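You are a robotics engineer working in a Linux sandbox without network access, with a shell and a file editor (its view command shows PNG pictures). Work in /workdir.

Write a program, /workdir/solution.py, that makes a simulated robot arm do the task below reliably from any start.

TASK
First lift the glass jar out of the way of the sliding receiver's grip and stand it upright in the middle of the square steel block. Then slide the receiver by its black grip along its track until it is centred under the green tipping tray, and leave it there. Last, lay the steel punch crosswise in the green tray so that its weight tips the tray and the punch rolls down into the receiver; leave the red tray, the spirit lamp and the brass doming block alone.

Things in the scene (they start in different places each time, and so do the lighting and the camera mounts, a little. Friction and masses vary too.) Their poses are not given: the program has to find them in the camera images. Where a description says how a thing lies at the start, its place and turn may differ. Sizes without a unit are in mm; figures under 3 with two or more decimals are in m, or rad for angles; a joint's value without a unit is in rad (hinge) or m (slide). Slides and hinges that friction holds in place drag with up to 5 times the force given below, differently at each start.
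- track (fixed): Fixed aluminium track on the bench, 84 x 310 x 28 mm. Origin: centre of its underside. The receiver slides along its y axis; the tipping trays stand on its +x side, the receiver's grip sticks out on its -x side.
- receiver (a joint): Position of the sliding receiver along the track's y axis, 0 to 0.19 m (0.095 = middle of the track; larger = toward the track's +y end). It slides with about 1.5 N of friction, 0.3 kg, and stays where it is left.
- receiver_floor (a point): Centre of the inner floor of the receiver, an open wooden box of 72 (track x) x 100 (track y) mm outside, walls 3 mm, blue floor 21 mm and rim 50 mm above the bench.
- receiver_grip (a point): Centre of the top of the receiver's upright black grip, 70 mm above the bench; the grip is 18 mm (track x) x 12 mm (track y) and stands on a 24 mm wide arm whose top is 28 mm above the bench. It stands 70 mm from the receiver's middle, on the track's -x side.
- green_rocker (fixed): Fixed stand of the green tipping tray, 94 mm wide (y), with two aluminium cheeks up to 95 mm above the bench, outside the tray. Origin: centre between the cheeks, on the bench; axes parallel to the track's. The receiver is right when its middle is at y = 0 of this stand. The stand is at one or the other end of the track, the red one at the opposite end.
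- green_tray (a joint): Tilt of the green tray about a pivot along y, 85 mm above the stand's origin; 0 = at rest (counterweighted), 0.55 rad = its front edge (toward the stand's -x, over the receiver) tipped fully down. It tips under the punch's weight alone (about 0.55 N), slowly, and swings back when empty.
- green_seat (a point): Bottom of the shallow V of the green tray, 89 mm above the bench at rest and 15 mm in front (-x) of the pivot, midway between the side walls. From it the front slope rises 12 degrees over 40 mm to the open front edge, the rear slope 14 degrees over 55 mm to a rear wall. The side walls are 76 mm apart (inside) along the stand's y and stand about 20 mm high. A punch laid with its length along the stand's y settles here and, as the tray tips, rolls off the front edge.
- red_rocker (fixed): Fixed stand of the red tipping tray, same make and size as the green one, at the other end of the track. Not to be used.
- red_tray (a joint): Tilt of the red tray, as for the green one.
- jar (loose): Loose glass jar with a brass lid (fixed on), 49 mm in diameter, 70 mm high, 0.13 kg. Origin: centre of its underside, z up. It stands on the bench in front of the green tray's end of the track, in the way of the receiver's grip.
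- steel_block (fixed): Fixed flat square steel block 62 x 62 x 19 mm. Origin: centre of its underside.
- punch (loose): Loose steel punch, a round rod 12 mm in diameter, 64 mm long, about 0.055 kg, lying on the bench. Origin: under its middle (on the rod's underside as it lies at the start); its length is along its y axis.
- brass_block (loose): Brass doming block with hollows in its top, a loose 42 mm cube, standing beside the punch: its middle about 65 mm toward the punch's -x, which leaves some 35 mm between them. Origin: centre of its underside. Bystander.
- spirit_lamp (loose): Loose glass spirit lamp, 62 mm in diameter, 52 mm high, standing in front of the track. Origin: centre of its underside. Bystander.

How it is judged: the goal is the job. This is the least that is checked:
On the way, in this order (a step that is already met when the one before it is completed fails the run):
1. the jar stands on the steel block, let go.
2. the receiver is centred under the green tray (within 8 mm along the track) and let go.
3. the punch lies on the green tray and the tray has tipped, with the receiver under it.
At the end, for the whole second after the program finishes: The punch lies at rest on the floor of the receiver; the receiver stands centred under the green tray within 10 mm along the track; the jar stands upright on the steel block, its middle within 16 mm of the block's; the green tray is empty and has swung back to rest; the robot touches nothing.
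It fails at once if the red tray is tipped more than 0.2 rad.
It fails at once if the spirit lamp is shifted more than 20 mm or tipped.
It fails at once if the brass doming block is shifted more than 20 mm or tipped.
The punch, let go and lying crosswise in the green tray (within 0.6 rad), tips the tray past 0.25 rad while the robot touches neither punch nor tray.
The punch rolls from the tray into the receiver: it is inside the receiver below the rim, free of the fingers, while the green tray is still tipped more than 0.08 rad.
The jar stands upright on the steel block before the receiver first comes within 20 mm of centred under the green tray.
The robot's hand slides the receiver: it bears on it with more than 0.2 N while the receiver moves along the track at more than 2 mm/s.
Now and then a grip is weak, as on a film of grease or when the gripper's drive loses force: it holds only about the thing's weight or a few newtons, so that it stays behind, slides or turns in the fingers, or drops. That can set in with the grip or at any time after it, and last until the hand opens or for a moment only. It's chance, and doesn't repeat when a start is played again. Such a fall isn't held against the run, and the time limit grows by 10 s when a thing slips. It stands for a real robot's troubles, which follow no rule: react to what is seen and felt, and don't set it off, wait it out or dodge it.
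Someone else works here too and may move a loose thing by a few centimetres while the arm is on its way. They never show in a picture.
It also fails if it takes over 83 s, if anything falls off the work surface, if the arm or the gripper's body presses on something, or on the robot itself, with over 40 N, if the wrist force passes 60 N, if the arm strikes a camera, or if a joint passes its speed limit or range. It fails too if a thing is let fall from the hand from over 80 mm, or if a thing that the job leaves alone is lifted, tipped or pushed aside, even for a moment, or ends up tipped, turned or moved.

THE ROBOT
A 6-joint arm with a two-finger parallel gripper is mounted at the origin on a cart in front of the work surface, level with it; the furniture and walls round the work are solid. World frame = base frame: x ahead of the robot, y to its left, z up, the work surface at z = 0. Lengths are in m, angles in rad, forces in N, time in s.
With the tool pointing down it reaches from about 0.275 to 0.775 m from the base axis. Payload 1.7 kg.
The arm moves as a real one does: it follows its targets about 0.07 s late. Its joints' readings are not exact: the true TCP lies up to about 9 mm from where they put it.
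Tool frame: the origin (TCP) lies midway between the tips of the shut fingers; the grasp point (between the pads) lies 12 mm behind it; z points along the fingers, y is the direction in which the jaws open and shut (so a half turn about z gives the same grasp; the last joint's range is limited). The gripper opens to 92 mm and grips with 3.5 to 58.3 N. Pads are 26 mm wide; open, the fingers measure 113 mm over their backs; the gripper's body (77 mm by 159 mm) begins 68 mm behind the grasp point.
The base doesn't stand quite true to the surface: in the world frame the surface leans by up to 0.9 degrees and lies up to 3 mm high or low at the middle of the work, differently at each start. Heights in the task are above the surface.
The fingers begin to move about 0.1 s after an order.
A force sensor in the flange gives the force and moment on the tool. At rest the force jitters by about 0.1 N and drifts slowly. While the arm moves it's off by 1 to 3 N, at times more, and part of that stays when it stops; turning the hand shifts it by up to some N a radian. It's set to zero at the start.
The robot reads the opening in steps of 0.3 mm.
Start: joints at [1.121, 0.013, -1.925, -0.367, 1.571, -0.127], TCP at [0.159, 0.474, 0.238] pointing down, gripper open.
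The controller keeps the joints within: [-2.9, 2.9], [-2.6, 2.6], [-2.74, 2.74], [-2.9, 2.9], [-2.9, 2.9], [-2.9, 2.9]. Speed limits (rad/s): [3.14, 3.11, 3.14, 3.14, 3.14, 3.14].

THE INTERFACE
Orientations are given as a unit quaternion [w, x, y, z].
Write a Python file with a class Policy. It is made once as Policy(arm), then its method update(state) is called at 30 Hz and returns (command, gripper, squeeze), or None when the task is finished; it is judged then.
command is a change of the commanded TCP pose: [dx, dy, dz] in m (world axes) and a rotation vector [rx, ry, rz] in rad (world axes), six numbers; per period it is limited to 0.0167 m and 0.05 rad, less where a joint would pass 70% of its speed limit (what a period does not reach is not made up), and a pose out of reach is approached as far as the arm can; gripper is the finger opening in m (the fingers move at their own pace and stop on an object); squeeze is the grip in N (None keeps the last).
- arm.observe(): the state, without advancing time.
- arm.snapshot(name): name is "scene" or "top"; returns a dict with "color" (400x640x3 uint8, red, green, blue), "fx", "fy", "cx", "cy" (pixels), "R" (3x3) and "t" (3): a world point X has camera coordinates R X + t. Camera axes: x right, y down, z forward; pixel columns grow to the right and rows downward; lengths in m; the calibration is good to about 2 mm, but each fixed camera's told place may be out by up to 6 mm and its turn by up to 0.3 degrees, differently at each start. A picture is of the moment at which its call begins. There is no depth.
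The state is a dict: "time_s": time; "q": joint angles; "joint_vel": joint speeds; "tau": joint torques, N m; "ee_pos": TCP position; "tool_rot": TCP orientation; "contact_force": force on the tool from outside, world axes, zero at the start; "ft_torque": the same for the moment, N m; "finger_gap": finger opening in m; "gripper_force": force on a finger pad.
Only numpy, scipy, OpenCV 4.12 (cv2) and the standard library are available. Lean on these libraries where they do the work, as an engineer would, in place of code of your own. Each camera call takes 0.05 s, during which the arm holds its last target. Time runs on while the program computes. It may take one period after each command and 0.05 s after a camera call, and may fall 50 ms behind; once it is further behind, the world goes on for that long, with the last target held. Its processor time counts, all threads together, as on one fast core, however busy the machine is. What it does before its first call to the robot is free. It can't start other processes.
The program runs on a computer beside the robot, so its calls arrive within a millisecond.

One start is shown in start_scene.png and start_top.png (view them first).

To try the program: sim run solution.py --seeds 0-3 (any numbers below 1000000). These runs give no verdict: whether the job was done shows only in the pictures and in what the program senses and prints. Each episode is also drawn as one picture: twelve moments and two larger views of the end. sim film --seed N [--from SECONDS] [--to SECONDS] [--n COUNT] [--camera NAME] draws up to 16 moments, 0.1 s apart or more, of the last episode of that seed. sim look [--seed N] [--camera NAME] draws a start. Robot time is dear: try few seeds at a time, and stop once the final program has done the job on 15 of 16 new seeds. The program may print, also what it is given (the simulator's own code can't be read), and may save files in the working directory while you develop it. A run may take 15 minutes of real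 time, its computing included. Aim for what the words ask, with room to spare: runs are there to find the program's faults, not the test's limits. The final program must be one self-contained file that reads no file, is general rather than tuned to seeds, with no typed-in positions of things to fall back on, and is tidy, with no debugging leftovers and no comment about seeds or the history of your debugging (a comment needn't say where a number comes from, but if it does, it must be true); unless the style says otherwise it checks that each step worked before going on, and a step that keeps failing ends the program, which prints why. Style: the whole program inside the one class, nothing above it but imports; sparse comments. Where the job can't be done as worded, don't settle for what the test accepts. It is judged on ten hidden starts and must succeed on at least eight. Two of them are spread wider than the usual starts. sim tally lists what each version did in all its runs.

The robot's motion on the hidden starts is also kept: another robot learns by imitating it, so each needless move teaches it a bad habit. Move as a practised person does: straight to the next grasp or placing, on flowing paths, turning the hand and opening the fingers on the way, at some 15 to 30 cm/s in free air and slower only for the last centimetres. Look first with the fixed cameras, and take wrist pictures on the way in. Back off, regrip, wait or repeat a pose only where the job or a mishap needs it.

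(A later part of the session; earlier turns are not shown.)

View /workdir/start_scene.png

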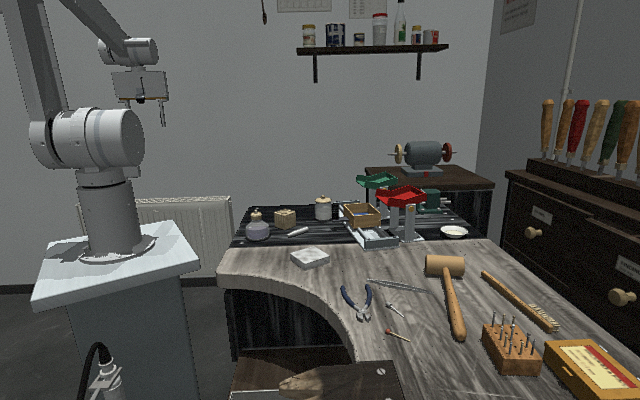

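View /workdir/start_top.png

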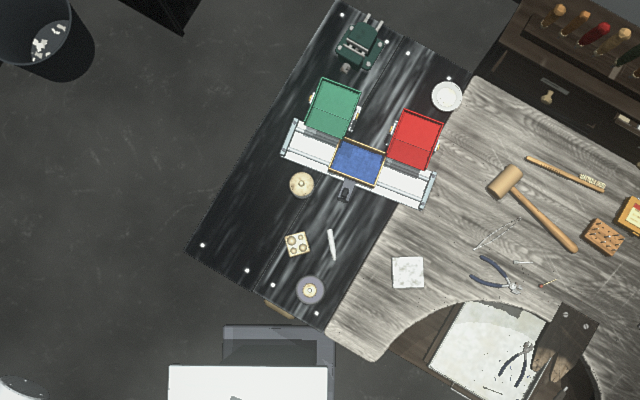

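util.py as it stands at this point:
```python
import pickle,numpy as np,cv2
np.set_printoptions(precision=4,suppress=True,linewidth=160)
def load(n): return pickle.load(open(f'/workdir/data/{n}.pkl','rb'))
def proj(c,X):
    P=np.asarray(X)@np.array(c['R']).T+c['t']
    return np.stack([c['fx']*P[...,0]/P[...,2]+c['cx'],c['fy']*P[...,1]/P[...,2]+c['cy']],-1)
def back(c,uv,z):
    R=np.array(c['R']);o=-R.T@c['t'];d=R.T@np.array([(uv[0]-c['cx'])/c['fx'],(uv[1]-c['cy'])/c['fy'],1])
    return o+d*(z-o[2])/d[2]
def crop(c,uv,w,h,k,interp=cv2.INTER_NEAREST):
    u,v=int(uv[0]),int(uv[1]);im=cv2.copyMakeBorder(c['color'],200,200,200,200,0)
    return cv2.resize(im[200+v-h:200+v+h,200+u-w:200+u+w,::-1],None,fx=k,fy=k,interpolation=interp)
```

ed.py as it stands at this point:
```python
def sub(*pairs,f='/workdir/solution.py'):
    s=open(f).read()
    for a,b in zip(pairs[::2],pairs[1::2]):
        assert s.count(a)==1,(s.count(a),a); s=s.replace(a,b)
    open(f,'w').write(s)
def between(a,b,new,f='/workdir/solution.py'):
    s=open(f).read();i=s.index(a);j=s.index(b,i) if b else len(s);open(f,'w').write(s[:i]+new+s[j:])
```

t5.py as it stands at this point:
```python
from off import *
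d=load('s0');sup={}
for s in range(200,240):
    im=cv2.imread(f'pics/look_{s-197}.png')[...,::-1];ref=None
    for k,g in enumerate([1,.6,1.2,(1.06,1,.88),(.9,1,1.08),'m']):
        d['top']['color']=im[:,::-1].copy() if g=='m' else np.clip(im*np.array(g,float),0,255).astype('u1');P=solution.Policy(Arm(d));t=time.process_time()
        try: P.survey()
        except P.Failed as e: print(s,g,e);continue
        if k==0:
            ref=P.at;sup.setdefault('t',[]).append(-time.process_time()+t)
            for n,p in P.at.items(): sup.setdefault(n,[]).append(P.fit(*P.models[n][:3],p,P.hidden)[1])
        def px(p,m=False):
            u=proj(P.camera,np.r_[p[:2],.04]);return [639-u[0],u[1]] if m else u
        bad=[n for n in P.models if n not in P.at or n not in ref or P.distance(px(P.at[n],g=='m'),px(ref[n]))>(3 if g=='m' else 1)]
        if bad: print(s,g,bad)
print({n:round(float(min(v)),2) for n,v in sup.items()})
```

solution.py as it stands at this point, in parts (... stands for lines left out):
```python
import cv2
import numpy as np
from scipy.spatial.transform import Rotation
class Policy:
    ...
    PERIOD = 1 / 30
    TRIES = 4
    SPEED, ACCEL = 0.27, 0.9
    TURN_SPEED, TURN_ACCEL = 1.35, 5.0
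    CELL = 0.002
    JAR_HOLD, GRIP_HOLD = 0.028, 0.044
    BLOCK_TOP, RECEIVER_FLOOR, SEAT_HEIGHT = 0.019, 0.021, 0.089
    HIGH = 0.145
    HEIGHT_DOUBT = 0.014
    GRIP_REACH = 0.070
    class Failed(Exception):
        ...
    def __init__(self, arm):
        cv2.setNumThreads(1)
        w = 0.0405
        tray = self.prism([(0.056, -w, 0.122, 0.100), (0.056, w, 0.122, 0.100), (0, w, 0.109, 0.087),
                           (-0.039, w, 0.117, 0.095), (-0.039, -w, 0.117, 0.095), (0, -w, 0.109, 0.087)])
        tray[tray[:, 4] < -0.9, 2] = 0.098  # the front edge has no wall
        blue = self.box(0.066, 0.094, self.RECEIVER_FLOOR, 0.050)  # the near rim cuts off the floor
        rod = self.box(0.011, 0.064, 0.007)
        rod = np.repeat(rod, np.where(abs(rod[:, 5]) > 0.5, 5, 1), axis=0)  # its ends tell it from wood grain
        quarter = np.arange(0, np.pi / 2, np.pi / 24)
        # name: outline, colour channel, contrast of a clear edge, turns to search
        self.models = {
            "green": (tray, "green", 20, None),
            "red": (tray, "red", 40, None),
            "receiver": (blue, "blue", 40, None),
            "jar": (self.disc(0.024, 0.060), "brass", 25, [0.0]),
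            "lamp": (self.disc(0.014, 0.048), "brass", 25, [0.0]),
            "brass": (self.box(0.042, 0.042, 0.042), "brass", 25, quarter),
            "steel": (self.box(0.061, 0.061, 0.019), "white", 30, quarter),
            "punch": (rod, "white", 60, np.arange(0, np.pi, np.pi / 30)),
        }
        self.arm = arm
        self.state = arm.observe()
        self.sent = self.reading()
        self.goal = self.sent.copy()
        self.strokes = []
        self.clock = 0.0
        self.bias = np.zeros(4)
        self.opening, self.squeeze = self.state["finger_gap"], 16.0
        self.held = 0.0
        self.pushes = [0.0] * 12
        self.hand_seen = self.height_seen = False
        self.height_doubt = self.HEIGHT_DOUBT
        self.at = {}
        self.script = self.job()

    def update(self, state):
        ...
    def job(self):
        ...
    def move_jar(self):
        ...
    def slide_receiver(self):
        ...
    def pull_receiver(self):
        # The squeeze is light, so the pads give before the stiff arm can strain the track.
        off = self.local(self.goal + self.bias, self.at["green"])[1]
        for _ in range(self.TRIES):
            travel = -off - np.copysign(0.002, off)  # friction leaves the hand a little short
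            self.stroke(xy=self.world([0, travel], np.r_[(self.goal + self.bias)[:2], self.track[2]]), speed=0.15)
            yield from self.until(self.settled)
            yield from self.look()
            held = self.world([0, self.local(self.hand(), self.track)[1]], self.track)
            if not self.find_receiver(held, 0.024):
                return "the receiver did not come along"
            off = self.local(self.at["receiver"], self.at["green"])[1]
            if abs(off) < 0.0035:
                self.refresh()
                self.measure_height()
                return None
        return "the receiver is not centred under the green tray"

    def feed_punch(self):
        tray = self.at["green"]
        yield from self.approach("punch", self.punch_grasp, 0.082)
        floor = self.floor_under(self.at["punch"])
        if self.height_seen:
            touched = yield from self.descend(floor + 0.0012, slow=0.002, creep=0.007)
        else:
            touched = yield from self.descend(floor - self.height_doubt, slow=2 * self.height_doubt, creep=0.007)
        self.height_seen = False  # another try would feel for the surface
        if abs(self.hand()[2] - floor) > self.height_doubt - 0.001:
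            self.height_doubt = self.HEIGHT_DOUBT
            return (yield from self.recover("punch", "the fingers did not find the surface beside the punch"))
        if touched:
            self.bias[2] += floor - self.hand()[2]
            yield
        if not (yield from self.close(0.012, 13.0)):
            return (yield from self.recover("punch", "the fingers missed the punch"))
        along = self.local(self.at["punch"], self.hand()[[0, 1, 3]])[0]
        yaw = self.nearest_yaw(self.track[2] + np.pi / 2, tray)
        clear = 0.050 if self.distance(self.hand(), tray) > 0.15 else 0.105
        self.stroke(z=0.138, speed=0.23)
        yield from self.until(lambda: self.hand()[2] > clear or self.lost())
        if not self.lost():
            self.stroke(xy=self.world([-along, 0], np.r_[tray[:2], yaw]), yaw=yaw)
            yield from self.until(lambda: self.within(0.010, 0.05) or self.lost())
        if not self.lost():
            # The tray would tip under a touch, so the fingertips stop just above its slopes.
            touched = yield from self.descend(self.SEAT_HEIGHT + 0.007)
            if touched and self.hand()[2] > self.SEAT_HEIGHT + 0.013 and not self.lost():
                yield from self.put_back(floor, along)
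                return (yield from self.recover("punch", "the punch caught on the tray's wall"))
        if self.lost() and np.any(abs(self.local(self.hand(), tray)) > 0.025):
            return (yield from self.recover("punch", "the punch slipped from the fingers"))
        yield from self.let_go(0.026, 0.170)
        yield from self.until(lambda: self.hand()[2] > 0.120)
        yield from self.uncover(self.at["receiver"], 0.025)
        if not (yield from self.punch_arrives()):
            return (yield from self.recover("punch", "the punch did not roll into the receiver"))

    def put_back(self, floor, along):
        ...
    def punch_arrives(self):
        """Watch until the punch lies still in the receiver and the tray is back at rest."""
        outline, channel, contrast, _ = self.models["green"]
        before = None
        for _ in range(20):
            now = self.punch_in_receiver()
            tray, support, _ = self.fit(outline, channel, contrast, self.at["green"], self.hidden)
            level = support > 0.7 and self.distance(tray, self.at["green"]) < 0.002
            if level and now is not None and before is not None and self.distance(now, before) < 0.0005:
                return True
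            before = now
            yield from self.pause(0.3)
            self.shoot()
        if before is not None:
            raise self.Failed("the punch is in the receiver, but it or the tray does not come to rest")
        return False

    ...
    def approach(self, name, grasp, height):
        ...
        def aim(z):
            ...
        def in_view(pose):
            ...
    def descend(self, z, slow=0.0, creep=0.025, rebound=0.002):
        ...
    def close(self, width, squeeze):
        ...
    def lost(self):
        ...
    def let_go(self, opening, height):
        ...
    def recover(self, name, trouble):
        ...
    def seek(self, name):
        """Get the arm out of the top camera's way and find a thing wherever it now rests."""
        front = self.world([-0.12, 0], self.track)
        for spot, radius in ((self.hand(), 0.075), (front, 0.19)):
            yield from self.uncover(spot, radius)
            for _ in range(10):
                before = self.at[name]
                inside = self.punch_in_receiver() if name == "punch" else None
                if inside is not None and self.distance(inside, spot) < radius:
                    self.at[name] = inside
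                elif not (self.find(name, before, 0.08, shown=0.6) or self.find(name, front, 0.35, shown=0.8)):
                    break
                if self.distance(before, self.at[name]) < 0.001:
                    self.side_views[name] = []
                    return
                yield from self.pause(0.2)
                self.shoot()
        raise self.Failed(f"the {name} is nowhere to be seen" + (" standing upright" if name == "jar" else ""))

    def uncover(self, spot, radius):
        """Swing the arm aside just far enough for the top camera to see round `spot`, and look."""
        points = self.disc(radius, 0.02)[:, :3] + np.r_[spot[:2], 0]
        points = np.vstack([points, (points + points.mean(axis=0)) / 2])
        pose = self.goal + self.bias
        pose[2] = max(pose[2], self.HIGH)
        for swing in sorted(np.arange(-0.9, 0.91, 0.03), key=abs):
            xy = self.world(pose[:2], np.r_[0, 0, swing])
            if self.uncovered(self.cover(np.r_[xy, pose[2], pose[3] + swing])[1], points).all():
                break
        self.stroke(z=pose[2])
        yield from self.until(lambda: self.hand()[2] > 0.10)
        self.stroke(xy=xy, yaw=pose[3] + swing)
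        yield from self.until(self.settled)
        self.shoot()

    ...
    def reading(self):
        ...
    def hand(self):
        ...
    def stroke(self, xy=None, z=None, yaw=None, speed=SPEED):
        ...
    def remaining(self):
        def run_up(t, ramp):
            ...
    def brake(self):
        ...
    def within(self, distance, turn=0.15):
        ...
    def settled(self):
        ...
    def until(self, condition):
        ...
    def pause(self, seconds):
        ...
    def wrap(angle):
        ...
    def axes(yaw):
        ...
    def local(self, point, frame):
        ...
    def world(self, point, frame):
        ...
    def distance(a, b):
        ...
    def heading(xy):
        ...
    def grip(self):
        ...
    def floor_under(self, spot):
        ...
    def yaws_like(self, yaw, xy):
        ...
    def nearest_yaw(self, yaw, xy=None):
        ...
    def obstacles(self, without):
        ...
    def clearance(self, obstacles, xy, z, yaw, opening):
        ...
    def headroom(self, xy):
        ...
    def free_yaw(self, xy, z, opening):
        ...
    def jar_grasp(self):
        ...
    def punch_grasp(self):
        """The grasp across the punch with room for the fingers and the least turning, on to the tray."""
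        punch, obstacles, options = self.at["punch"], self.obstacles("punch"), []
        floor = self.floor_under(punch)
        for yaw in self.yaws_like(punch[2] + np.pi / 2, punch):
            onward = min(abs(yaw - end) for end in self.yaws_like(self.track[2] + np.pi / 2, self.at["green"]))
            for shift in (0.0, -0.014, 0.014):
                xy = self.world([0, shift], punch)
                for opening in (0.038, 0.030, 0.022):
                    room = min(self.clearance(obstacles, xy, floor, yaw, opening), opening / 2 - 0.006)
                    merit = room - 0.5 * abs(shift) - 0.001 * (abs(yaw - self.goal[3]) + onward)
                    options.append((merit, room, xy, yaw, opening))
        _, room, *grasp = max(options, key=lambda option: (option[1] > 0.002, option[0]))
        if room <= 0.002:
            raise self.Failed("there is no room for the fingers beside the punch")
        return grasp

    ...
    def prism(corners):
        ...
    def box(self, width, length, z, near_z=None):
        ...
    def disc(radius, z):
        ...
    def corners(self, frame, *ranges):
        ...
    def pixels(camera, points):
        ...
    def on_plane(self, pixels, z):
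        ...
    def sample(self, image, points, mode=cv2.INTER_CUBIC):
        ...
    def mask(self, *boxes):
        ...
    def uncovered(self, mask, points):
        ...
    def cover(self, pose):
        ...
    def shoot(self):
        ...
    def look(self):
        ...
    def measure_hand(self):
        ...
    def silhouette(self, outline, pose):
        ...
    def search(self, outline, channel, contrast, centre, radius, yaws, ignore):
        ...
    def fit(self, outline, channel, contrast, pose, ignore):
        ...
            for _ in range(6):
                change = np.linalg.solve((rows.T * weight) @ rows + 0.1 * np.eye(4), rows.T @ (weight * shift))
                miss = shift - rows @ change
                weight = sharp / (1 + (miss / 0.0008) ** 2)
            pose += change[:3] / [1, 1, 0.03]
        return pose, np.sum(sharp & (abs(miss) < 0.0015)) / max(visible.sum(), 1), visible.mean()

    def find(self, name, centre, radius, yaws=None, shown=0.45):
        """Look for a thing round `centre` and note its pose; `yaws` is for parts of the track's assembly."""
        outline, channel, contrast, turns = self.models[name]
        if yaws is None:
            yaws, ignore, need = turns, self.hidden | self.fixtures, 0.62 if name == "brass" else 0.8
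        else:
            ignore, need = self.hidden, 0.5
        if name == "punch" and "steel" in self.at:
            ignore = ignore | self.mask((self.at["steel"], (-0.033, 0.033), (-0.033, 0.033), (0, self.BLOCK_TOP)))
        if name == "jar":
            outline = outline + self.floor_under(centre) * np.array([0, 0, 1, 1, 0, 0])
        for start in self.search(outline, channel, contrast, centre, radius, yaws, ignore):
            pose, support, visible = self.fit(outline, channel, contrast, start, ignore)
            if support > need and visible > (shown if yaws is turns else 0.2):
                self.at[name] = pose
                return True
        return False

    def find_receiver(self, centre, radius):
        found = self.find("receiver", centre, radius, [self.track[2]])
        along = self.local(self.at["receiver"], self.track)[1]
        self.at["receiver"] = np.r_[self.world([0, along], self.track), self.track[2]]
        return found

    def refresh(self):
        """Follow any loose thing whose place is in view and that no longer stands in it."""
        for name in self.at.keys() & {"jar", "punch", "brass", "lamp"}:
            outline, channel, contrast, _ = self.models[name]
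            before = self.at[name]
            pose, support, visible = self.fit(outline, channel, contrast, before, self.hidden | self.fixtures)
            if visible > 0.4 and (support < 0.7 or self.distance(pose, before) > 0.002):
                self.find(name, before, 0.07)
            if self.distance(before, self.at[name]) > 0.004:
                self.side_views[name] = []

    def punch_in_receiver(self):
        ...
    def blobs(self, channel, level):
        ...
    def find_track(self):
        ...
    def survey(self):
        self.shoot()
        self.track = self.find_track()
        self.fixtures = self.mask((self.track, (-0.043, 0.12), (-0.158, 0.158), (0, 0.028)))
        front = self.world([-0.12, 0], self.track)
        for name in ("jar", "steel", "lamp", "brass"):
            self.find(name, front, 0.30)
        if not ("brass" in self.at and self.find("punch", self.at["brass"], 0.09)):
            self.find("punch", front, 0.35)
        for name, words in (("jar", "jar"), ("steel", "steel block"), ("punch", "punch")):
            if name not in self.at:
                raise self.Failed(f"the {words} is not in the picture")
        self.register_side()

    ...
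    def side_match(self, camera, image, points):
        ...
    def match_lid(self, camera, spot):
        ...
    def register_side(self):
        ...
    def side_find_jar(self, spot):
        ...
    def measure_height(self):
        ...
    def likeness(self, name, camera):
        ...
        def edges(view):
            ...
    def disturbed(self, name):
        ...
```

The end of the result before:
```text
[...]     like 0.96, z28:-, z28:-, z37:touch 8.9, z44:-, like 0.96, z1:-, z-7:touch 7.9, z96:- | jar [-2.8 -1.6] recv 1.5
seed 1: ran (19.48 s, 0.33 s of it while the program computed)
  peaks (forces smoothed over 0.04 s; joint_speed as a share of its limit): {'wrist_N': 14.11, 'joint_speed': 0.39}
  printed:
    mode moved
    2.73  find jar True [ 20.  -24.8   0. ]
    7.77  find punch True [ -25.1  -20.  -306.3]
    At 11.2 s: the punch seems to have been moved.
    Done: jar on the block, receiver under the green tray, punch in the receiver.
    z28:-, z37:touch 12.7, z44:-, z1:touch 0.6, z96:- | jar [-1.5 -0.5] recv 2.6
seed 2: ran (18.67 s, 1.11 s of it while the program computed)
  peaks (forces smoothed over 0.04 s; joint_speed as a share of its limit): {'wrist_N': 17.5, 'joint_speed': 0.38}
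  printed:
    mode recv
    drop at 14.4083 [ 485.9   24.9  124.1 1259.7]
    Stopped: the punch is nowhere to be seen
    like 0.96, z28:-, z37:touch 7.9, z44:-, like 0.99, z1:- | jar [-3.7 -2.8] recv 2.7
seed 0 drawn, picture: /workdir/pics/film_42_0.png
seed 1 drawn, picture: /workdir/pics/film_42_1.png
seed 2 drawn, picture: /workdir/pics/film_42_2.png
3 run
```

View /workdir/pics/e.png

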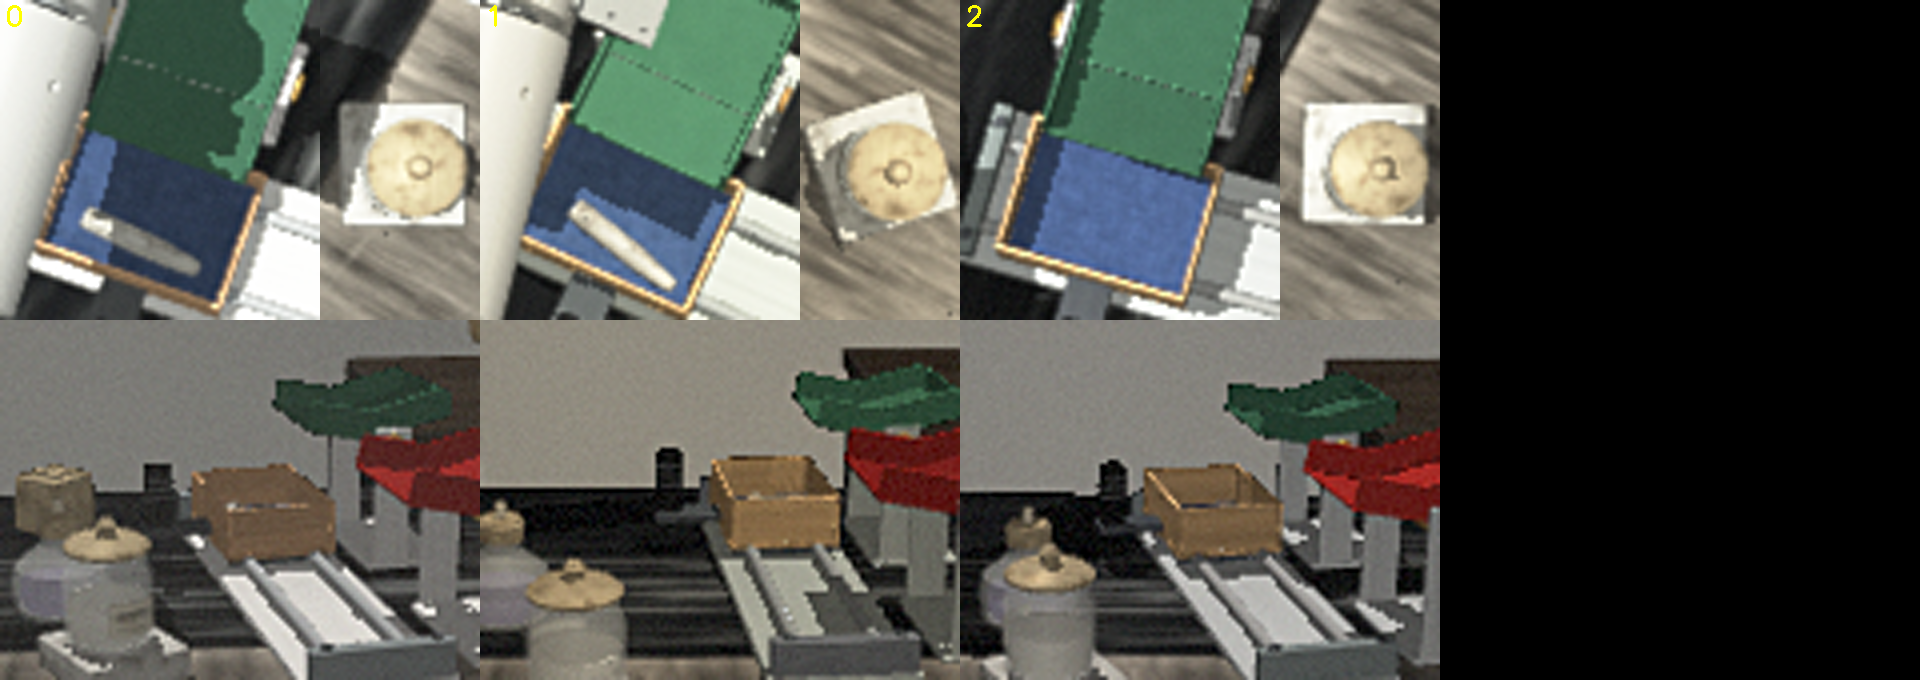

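```bash
cd /workdir; python3 - <<'E'
from util import *
d=load('r2')['pics'];cv2.imwrite('pics/a.png',np.hstack([crop(p['top'],(300,180),130,130,3,2) for p in d[-3:-1]]))
E
```

View /workdir/pics/a.png

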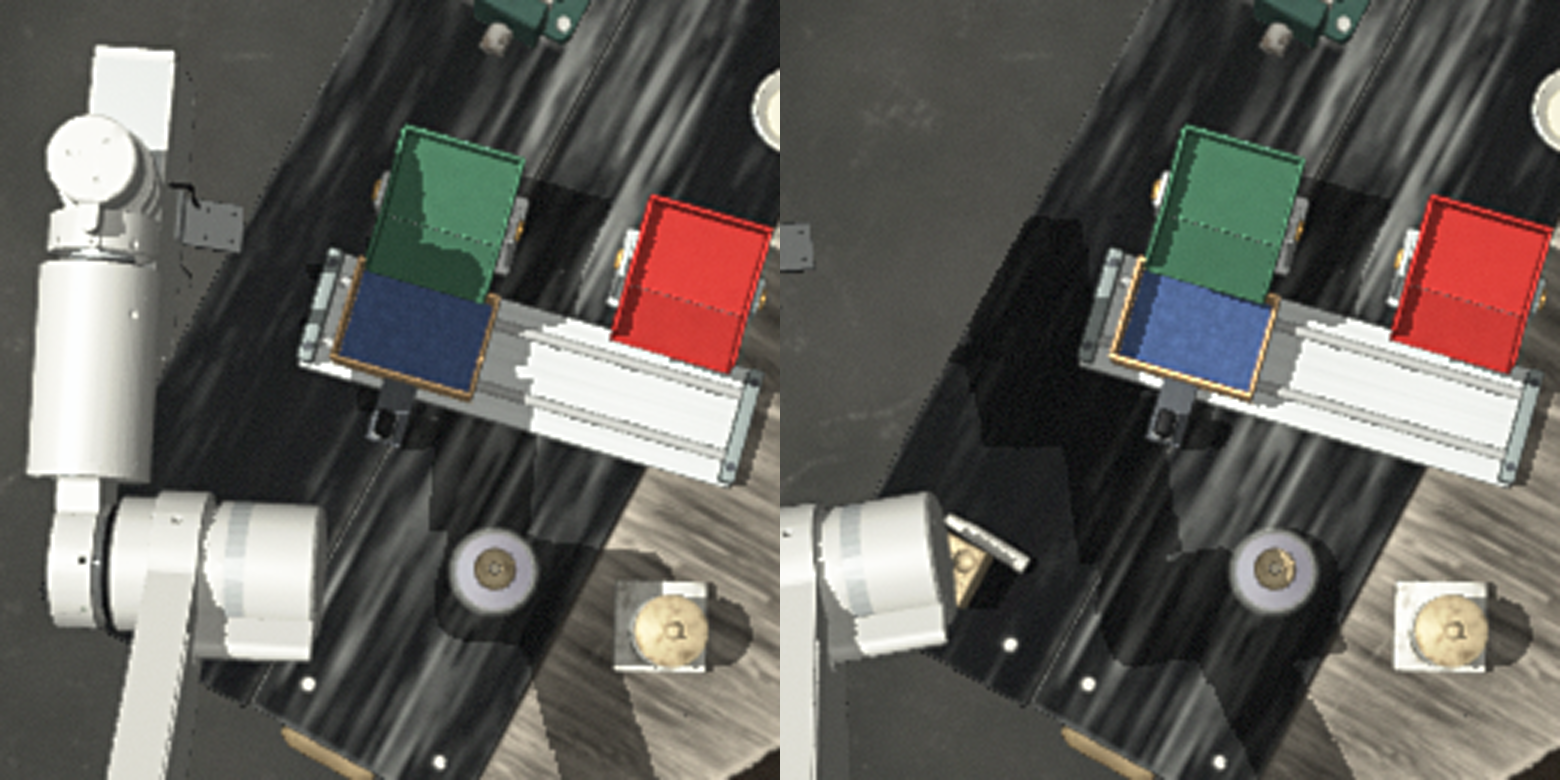

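```bash
cd /workdir; python3 - <<'E'
from ed import *
sub('(front, 0.19)','(front, 0.27)','np.arange(-0.9, 0.91, 0.03)','np.arange(-0.6, 1.11, 0.03)','(0.0, -0.014, 0.014)','(0.0, -0.010, 0.010, -0.019, 0.019)','copysign(0.002','copysign(0.001',
'''        if not ("brass" in''','''        if "jar" not in self.at:  # glare can bleach the lid: go by brightness, in front of the green tray
            self.models["jar"] = (self.models["jar"][0], "white", 40, 0.55, [0.0])
            self.find("jar", self.world([-0.14, 0], self.at["green"]), 0.035)
        if not ("brass" in''',
'contrast of a clear edge, turns','contrast of a clear edge, share that must match, turns','20, None)','20, 0.5, None)','"red", 40, None','"red", 40, 0.5, None','"blue", 40, None','"blue", 40, 0.5, None',
'0.060), "brass", 25,','0.060), "brass", 25, 0.8,','0.048), "brass", 25,','0.048), "brass", 25, 0.8,','25, quarter','25, 0.6, quarter','30, quarter','30, 0.8, quarter','60, np.arange','60, 0.8, np.arange',
'''        outline, channel, contrast, _ = self.models["green"]
''','','self.fit(outline, channel, contrast, self.at["green"]','self.fit(*self.models["green"][:3], self.at["green"]',
'''            outline, channel, contrast, _ = self.models[name]
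''','','self.fit(outline, channel, contrast, before','self.fit(*self.models[name][:3], before','''        if not (yield from self.close(0.012, 13.0)):''','''        if not (yield from self.close(0.012, 13.0)):''')
between('    def find(self','    def find_receiver','''    def find(self, name, centre, radius, yaws=None, shown=0.45):
        """Look for a thing round `centre` and note its pose; `yaws` is for parts of the track's assembly."""
        outline, channel, contrast, need, turns = self.models[name]
        ignore = self.hidden
        if yaws is None:
            yaws, ignore = turns, ignore | self.fixtures
        if name == "punch" and "steel" in self.at:
            ignore = ignore | self.mask((self.at["steel"], (-0.033, 0.033), (-0.033, 0.033), (0, self.BLOCK_TOP)))
        if name == "jar":
            outline = outline + self.floor_under(centre) * np.array([0, 0, 1, 1, 0, 0])
        for start in self.search(outline, channel, contrast, centre, radius, yaws, ignore):
            pose, support, visible = self.fit(outline, channel, contrast, start, ignore)
            if support > need and visible > shown:
                self.at[name] = pose
                return True
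        return False

''')
sub('radius, [self.track[2]])','radius, [self.track[2]], shown=0.2)')
E
OMP_NUM_THREADS=1 python3 t5.py | grep -v brass\'\]; cat solution.py | sed -n 1,330p; awk 'length>120' solution.py
```

```text
205 1.2 ['lamp']
{'t': -0.81, 'receiver': 0.91, 'green': 0.86, 'red': 0.84, 'jar': 0.94, 'steel': 0.97, 'lamp': 1.0, 'brass': 0.57, 'punch': 0.89}
import cv2
import numpy as np
from scipy.spatial.transform import Rotation


class Policy:
    """Jar onto the steel block, receiver under the green tray, punch into the tray.

    Things have poses (x, y, yaw) as the top camera sees them. The same camera
    measures the hand, and `bias` takes the arm's own readings to that frame.
    """

    PERIOD = 1 / 30
    TRIES = 4
    SPEED, ACCEL = 0.27, 0.9
    TURN_SPEED, TURN_ACCEL = 1.35, 5.0
    CELL = 0.002
    JAR_HOLD, GRIP_HOLD = 0.028, 0.044
    BLOCK_TOP, RECEIVER_FLOOR, SEAT_HEIGHT = 0.019, 0.021, 0.089
    HIGH = 0.145
    HEIGHT_DOUBT = 0.014
    GRIP_REACH = 0.070

    class Failed(Exception):
        pass

    def __init__(self, arm):
        cv2.setNumThreads(1)
        w = 0.0405
        tray = self.prism([(0.056, -w, 0.122, 0.100), (0.056, w, 0.122, 0.100), (0, w, 0.109, 0.087),
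                           (-0.039, w, 0.117, 0.095), (-0.039, -w, 0.117, 0.095), (0, -w, 0.109, 0.087)])
        tray[tray[:, 4] < -0.9, 2] = 0.098  # the front edge has no wall
        blue = self.box(0.066, 0.094, self.RECEIVER_FLOOR, 0.050)  # the near rim cuts off the floor
        rod = self.box(0.011, 0.064, 0.007)
        rod = np.repeat(rod, np.where(abs(rod[:, 5]) > 0.5, 5, 1), axis=0)  # its ends tell it from wood grain
        quarter = np.arange(0, np.pi / 2, np.pi / 24)
        # name: outline, colour channel, contrast of a clear edge, share that must match, turns to search
        self.models = {
            "green": (tray, "green", 20, 0.5, None),
            "red": (tray, "red", 40, 0.5, None),
            "receiver": (blue, "blue", 40, 0.5, None),
            "jar": (self.disc(0.024, 0.060), "brass", 25, 0.8, [0.0]),
            "lamp": (self.disc(0.014, 0.048), "brass", 25, 0.8, [0.0]),
            "brass": (self.box(0.042, 0.042, 0.042), "brass", 25, 0.6, quarter),
            "steel": (self.box(0.061, 0.061, 0.019), "white", 30, 0.8, quarter),
            "punch": (rod, "white", 60, 0.8, np.arange(0, np.pi, np.pi / 30)),
        }
        self.arm = arm
        self.state = arm.observe()
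        self.sent = self.reading()
        self.goal = self.sent.copy()
        self.strokes = []
        self.clock = 0.0
        self.bias = np.zeros(4)
        self.opening, self.squeeze = self.state["finger_gap"], 16.0
        self.held = 0.0
        self.pushes = [0.0] * 12
        self.hand_seen = self.height_seen = False
        self.height_doubt = self.HEIGHT_DOUBT
        self.at = {}
        self.script = self.job()

    def update(self, state):
        self.state = state
        self.pushes = self.pushes[1:] + [state["contact_force"][2]]
        try:
            next(self.script)
        except StopIteration:
            return None
        except self.Failed as why:
            print("Stopped:", why)
            return None
        self.clock += self.PERIOD
        step = self.goal - self.remaining() - self.sent
        x, y = self.sent[:2]
        wrist = step[3] - (x * step[1] - y * step[0]) / (x * x + y * y)
        # Stay inside the controller's limits, so that `sent` remains its target.
        step /= max(1, np.linalg.norm(step[:3]) / 0.013, abs(step[3]) / 0.049, abs(wrist) / 0.068)
        self.sent += step
        return [*step[:3], 0.0, 0.0, step[3]], self.opening, self.squeeze

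    # ---- the job: each step returns what went wrong, or None ----

    def job(self):
        self.survey()
        for step in (self.move_jar, self.slide_receiver, self.feed_punch):
            for _ in range(self.TRIES):
                trouble = yield from step()
                if not trouble:
                    break
                print(f"At {self.state['time_s']:.1f} s: {trouble}.")
            else:
                raise self.Failed(f"{self.TRIES} tries failed; in the last, {trouble}")
        print("Done: jar on the block, receiver under the green tray, punch in the receiver.")

    def move_jar(self):
        block = self.at["steel"]
        yield from self.approach("jar", self.jar_grasp, 0.092)
        floor = self.floor_under(self.at["jar"])
        if (yield from self.descend(floor + self.JAR_HOLD)):
            return (yield from self.recover("jar", "the fingers met something on the way down to the jar"))
        if not (yield from self.close(0.049, 16.0)):
            return (yield from self.recover("jar", "the fingers missed the jar"))
        hold = self.hand()[2] - floor
        self.stroke(z=hold + 0.088)
        yield from self.until(lambda: self.hand()[2] > floor + hold + 0.018 or self.lost())
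        if not self.lost():
            self.stroke(xy=block[:2], yaw=self.free_yaw(block, hold + self.BLOCK_TOP, 0.072))
            yield from self.until(lambda: self.within(0.030) or self.lost())
        if not self.lost():
            yield from self.descend(hold + self.BLOCK_TOP - 0.010, slow=0.012, creep=0.016, rebound=0.0003)
        if self.lost():
            return (yield from self.recover("jar", "the jar slipped from the fingers"))
        yield from self.let_go(0.072, 0.110)
        yield from self.until(lambda: self.hand()[2] > 0.062)
        self.stroke(xy=self.grip(), yaw=self.nearest_yaw(self.track[2]))
        yield from self.until(lambda: self.within(0.015) and self.hand()[2] > 0.100)
        self.opening = 0.040
        yield from self.look()
        self.refresh()
        if not (self.find("jar", block, 0.03) or self.side_find_jar(block)):
            yield from self.seek("jar")
        if self.distance(self.at["jar"], block) > 0.011:
            return "the jar is not in the middle of the block"

    def slide_receiver(self):
        self.opening = 0.040
        self.stroke(xy=self.grip(), yaw=self.nearest_yaw(self.track[2]))
        yield from self.until(lambda: self.within(0.020))
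        if (yield from self.descend(self.GRIP_HOLD)):
            trouble = "the fingers met something on the way down to the grip"
        elif not (yield from self.close(0.012, 8.0)):
            trouble = "the fingers missed the receiver's grip"
        else:
            self.side_views["punch"].append(self.arm.snapshot("scene"))
            trouble = yield from self.pull_receiver()
        yield from self.let_go(0.038, 0.105)
        yield from self.until(lambda: self.hand()[2] > 0.052)
        if trouble:
            yield from self.uncover(self.at["receiver"], 0.05)
            self.find_receiver(self.track, 0.11)
        return trouble

    def pull_receiver(self):
        # The squeeze is light, so the pads give before the stiff arm can strain the track.
        off = self.local(self.goal + self.bias, self.at["green"])[1]
        for _ in range(self.TRIES):
            travel = -off - np.copysign(0.001, off)  # friction leaves the hand a little short
            self.stroke(xy=self.world([0, travel], np.r_[(self.goal + self.bias)[:2], self.track[2]]), speed=0.15)
            yield from self.until(self.settled)
            yield from self.look()
            held = self.world([0, self.local(self.hand(), self.track)[1]], self.track)
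            if not self.find_receiver(held, 0.024):
                return "the receiver did not come along"
            off = self.local(self.at["receiver"], self.at["green"])[1]
            if abs(off) < 0.0035:
                self.refresh()
                self.measure_height()
                return None
        return "the receiver is not centred under the green tray"

    def feed_punch(self):
        tray = self.at["green"]
        yield from self.approach("punch", self.punch_grasp, 0.082)
        floor = self.floor_under(self.at["punch"])
        if self.height_seen:
            touched = yield from self.descend(floor + 0.0012, slow=0.002, creep=0.007)
        else:
            touched = yield from self.descend(floor - self.height_doubt, slow=2 * self.height_doubt, creep=0.007)
        self.height_seen = False  # another try would feel for the surface
        if abs(self.hand()[2] - floor) > self.height_doubt - 0.001:
            self.height_doubt = self.HEIGHT_DOUBT
            return (yield from self.recover("punch", "the fingers did not find the surface beside the punch"))
        if touched:
            self.bias[2] += floor - self.hand()[2]
            yield
        if not (yield from self.close(0.012, 13.0)):
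            return (yield from self.recover("punch", "the fingers missed the punch"))
        along = self.local(self.at["punch"], self.hand()[[0, 1, 3]])[0]
        yaw = self.nearest_yaw(self.track[2] + np.pi / 2, tray)
        clear = 0.050 if self.distance(self.hand(), tray) > 0.15 else 0.105
        self.stroke(z=0.138, speed=0.23)
        yield from self.until(lambda: self.hand()[2] > clear or self.lost())
        if not self.lost():
            self.stroke(xy=self.world([-along, 0], np.r_[tray[:2], yaw]), yaw=yaw)
            yield from self.until(lambda: self.within(0.010, 0.05) or self.lost())
        if not self.lost():
            # The tray would tip under a touch, so the fingertips stop just above its slopes.
            touched = yield from self.descend(self.SEAT_HEIGHT + 0.007)
            if touched and self.hand()[2] > self.SEAT_HEIGHT + 0.013 and not self.lost():
                yield from self.put_back(floor, along)
                return (yield from self.recover("punch", "the punch caught on the tray's wall"))
        if self.lost() and np.any(abs(self.local(self.hand(), tray)) > 0.025):
            return (yield from self.recover("punch", "the punch slipped from the fingers"))
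        yield from self.let_go(0.026, 0.170)
        yield from self.until(lambda: self.hand()[2] > 0.120)
        yield from self.uncover(self.at["receiver"], 0.025)
        if not (yield from self.punch_arrives()):
            return (yield from self.recover("punch", "the punch did not roll into the receiver"))

    def put_back(self, floor, along):
        spot = self.at["punch"]
        yaw = self.nearest_yaw(spot[2] + np.pi / 2, spot)
        self.stroke(z=0.138)
        yield from self.until(self.settled)
        self.stroke(xy=self.world([-along, 0], np.r_[spot[:2], yaw]), yaw=yaw)
        yield from self.until(lambda: self.within(0.010))
        yield from self.descend(floor - 0.003, slow=0.009, creep=0.007, rebound=0.0005)

    def punch_arrives(self):
        """Watch until the punch lies still in the receiver and the tray is back at rest."""
        before = None
        for _ in range(20):
            now = self.punch_in_receiver()
            tray, support, _ = self.fit(*self.models["green"][:3], self.at["green"], self.hidden)
            level = support > 0.7 and self.distance(tray, self.at["green"]) < 0.002
            if level and now is not None and before is not None and self.distance(now, before) < 0.0005:
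                return True
            before = now
            yield from self.pause(0.3)
            self.shoot()
        if before is not None:
            raise self.Failed("the punch is in the receiver, but it or the tray does not come to rest")
        return False

    # ---- arm skills ----

    def approach(self, name, grasp, height):
        """Swoop to `height` above a loose thing, checking as late as possible that it is still there."""
        def aim(z):
            xy, yaw, self.opening = grasp()
            self.stroke(xy=xy, z=max(z, self.headroom(xy)), yaw=yaw)

        def in_view(pose):
            points, _ = self.silhouette(self.models[name][0], self.at[name])
            return self.uncovered(self.cover(pose)[1], points).mean() > 0.7

        for _ in range(self.TRIES):
            aim(height + 0.023)
            if in_view(self.sent + self.bias):
                yield from self.until(lambda: self.within(0.07, np.inf) or not in_view(self.sent + self.bias))
                yield from self.look()
                self.refresh()
                aim(height + 0.023)
            yield from self.until(lambda: self.within(0.06, 0.4))
            aim(height)
            yield from self.until(lambda: self.within(0.012))
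            if not self.disturbed(name):
                return
            print(f"At {self.state['time_s']:.1f} s: the {name} seems to have been moved.")
            yield from self.seek(name)
        raise self.Failed(f"the {name} does not stay in its place")

    def descend(self, z, slow=0.0, creep=0.025, rebound=0.002):
        """Go down to z, slowing on the way and creeping the last `slow` metres; stops, true, on contact."""
        speed, lag = 0.0, 4 if slow else 0
        while lag >= 0 and not self.lost():
            if self.pushes[-1] - np.median(self.pushes[:8]) > (3.0 if 0 < speed <= creep else 5.5):
                self.strokes = []
                self.goal = np.r_[self.sent[:2], self.reading()[2] + rebound, self.sent[3]]
                return True
            left = max(self.goal[2] + self.bias[2] - z, 0.0)
            speed = min(speed + self.ACCEL * self.PERIOD, 0.17, max(creep, 5.5 * (left - slow)))
            self.goal[2] -= min(speed * self.PERIOD, left)
            if left <= speed * self.PERIOD:
                lag -= 1
            yield
        return False

    def close(self, width, squeeze):
        """Shut the fingers, measuring the hand meanwhile; true if they hold something of this width."""
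        self.opening, self.squeeze = 0.0, squeeze
        yield from self.pause(0.07)
        yield from self.look()
        for _ in range(40):
            before = self.state["finger_gap"]
            yield
            gap = self.state["finger_gap"]
            if before - gap < 0.0002 and (self.state["gripper_force"] > 0.1 or gap < width + 0.001):
                break
        self.held = width if abs(gap - width) < 0.002 + 0.1 * width else 0.0
        return self.held > 0

    def lost(self):
        return self.state["finger_gap"] < 0.7 * self.held

    def let_go(self, opening, height):
        self.opening, self.held = opening, 0.0
        loose = min(self.state["finger_gap"] + 0.0005, opening - 0.002)
        yield from self.until(lambda: self.state["finger_gap"] > loose)
        self.stroke(z=height)

    def recover(self, name, trouble):
        """Stop, free the hand and find the thing again; hands `trouble` back."""
        self.brake()
        opening = min(max(self.opening, self.state["finger_gap"] + 0.008, self.held + 0.014), 0.092)
        yield from self.let_go(opening, self.HIGH)
        yield from self.seek(name)
        return trouble

    def seek(self, name):
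        """Get the arm out of the top camera's way and find a thing wherever it now rests."""
        front = self.world([-0.12, 0], self.track)
        for spot, radius in ((self.hand(), 0.075), (front, 0.27)):
            yield from self.uncover(spot, radius)
            for _ in range(10):
                before = self.at[name]
                inside = self.punch_in_receiver() if name == "punch" else None
                if inside is not None and self.distance(inside, spot) < radius:
                    self.at[name] = inside
                elif not (self.find(name, before, 0.08, shown=0.6) or self.find(name, front, 0.35, shown=0.8)):
                    break
                if self.distance(before, self.at[name]) < 0.001:
                    self.side_views[name] = []
                    return
                yield from self.pause(0.2)
                self.shoot()
        raise self.Failed(f"the {name} is nowhere to be seen" + (" standing upright" if name == "jar" else ""))

    def uncover(self, spot, radius):
        """Swing the arm aside just far enough for the top camera to see round `spot`, and look."""
        points = self.disc(radius, 0.02)[:, :3] + np.r_[spot[:2], 0]
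        points = np.vstack([points, (points + points.mean(axis=0)) / 2])
        pose = self.goal + self.bias
        pose[2] = max(pose[2], self.HIGH)
        for swing in sorted(np.arange(-0.6, 1.11, 0.03), key=abs):
            xy = self.world(pose[:2], np.r_[0, 0, swing])
            if self.uncovered(self.cover(np.r_[xy, pose[2], pose[3] + swing])[1], points).all():
                break
        self.stroke(z=pose[2])
            rows = np.c_[normals[:, :2], lever[:, 0] * normals[:, 1] - lever[:, 1] * normals[:, 0], np.full(len(points), 0.1)]
```

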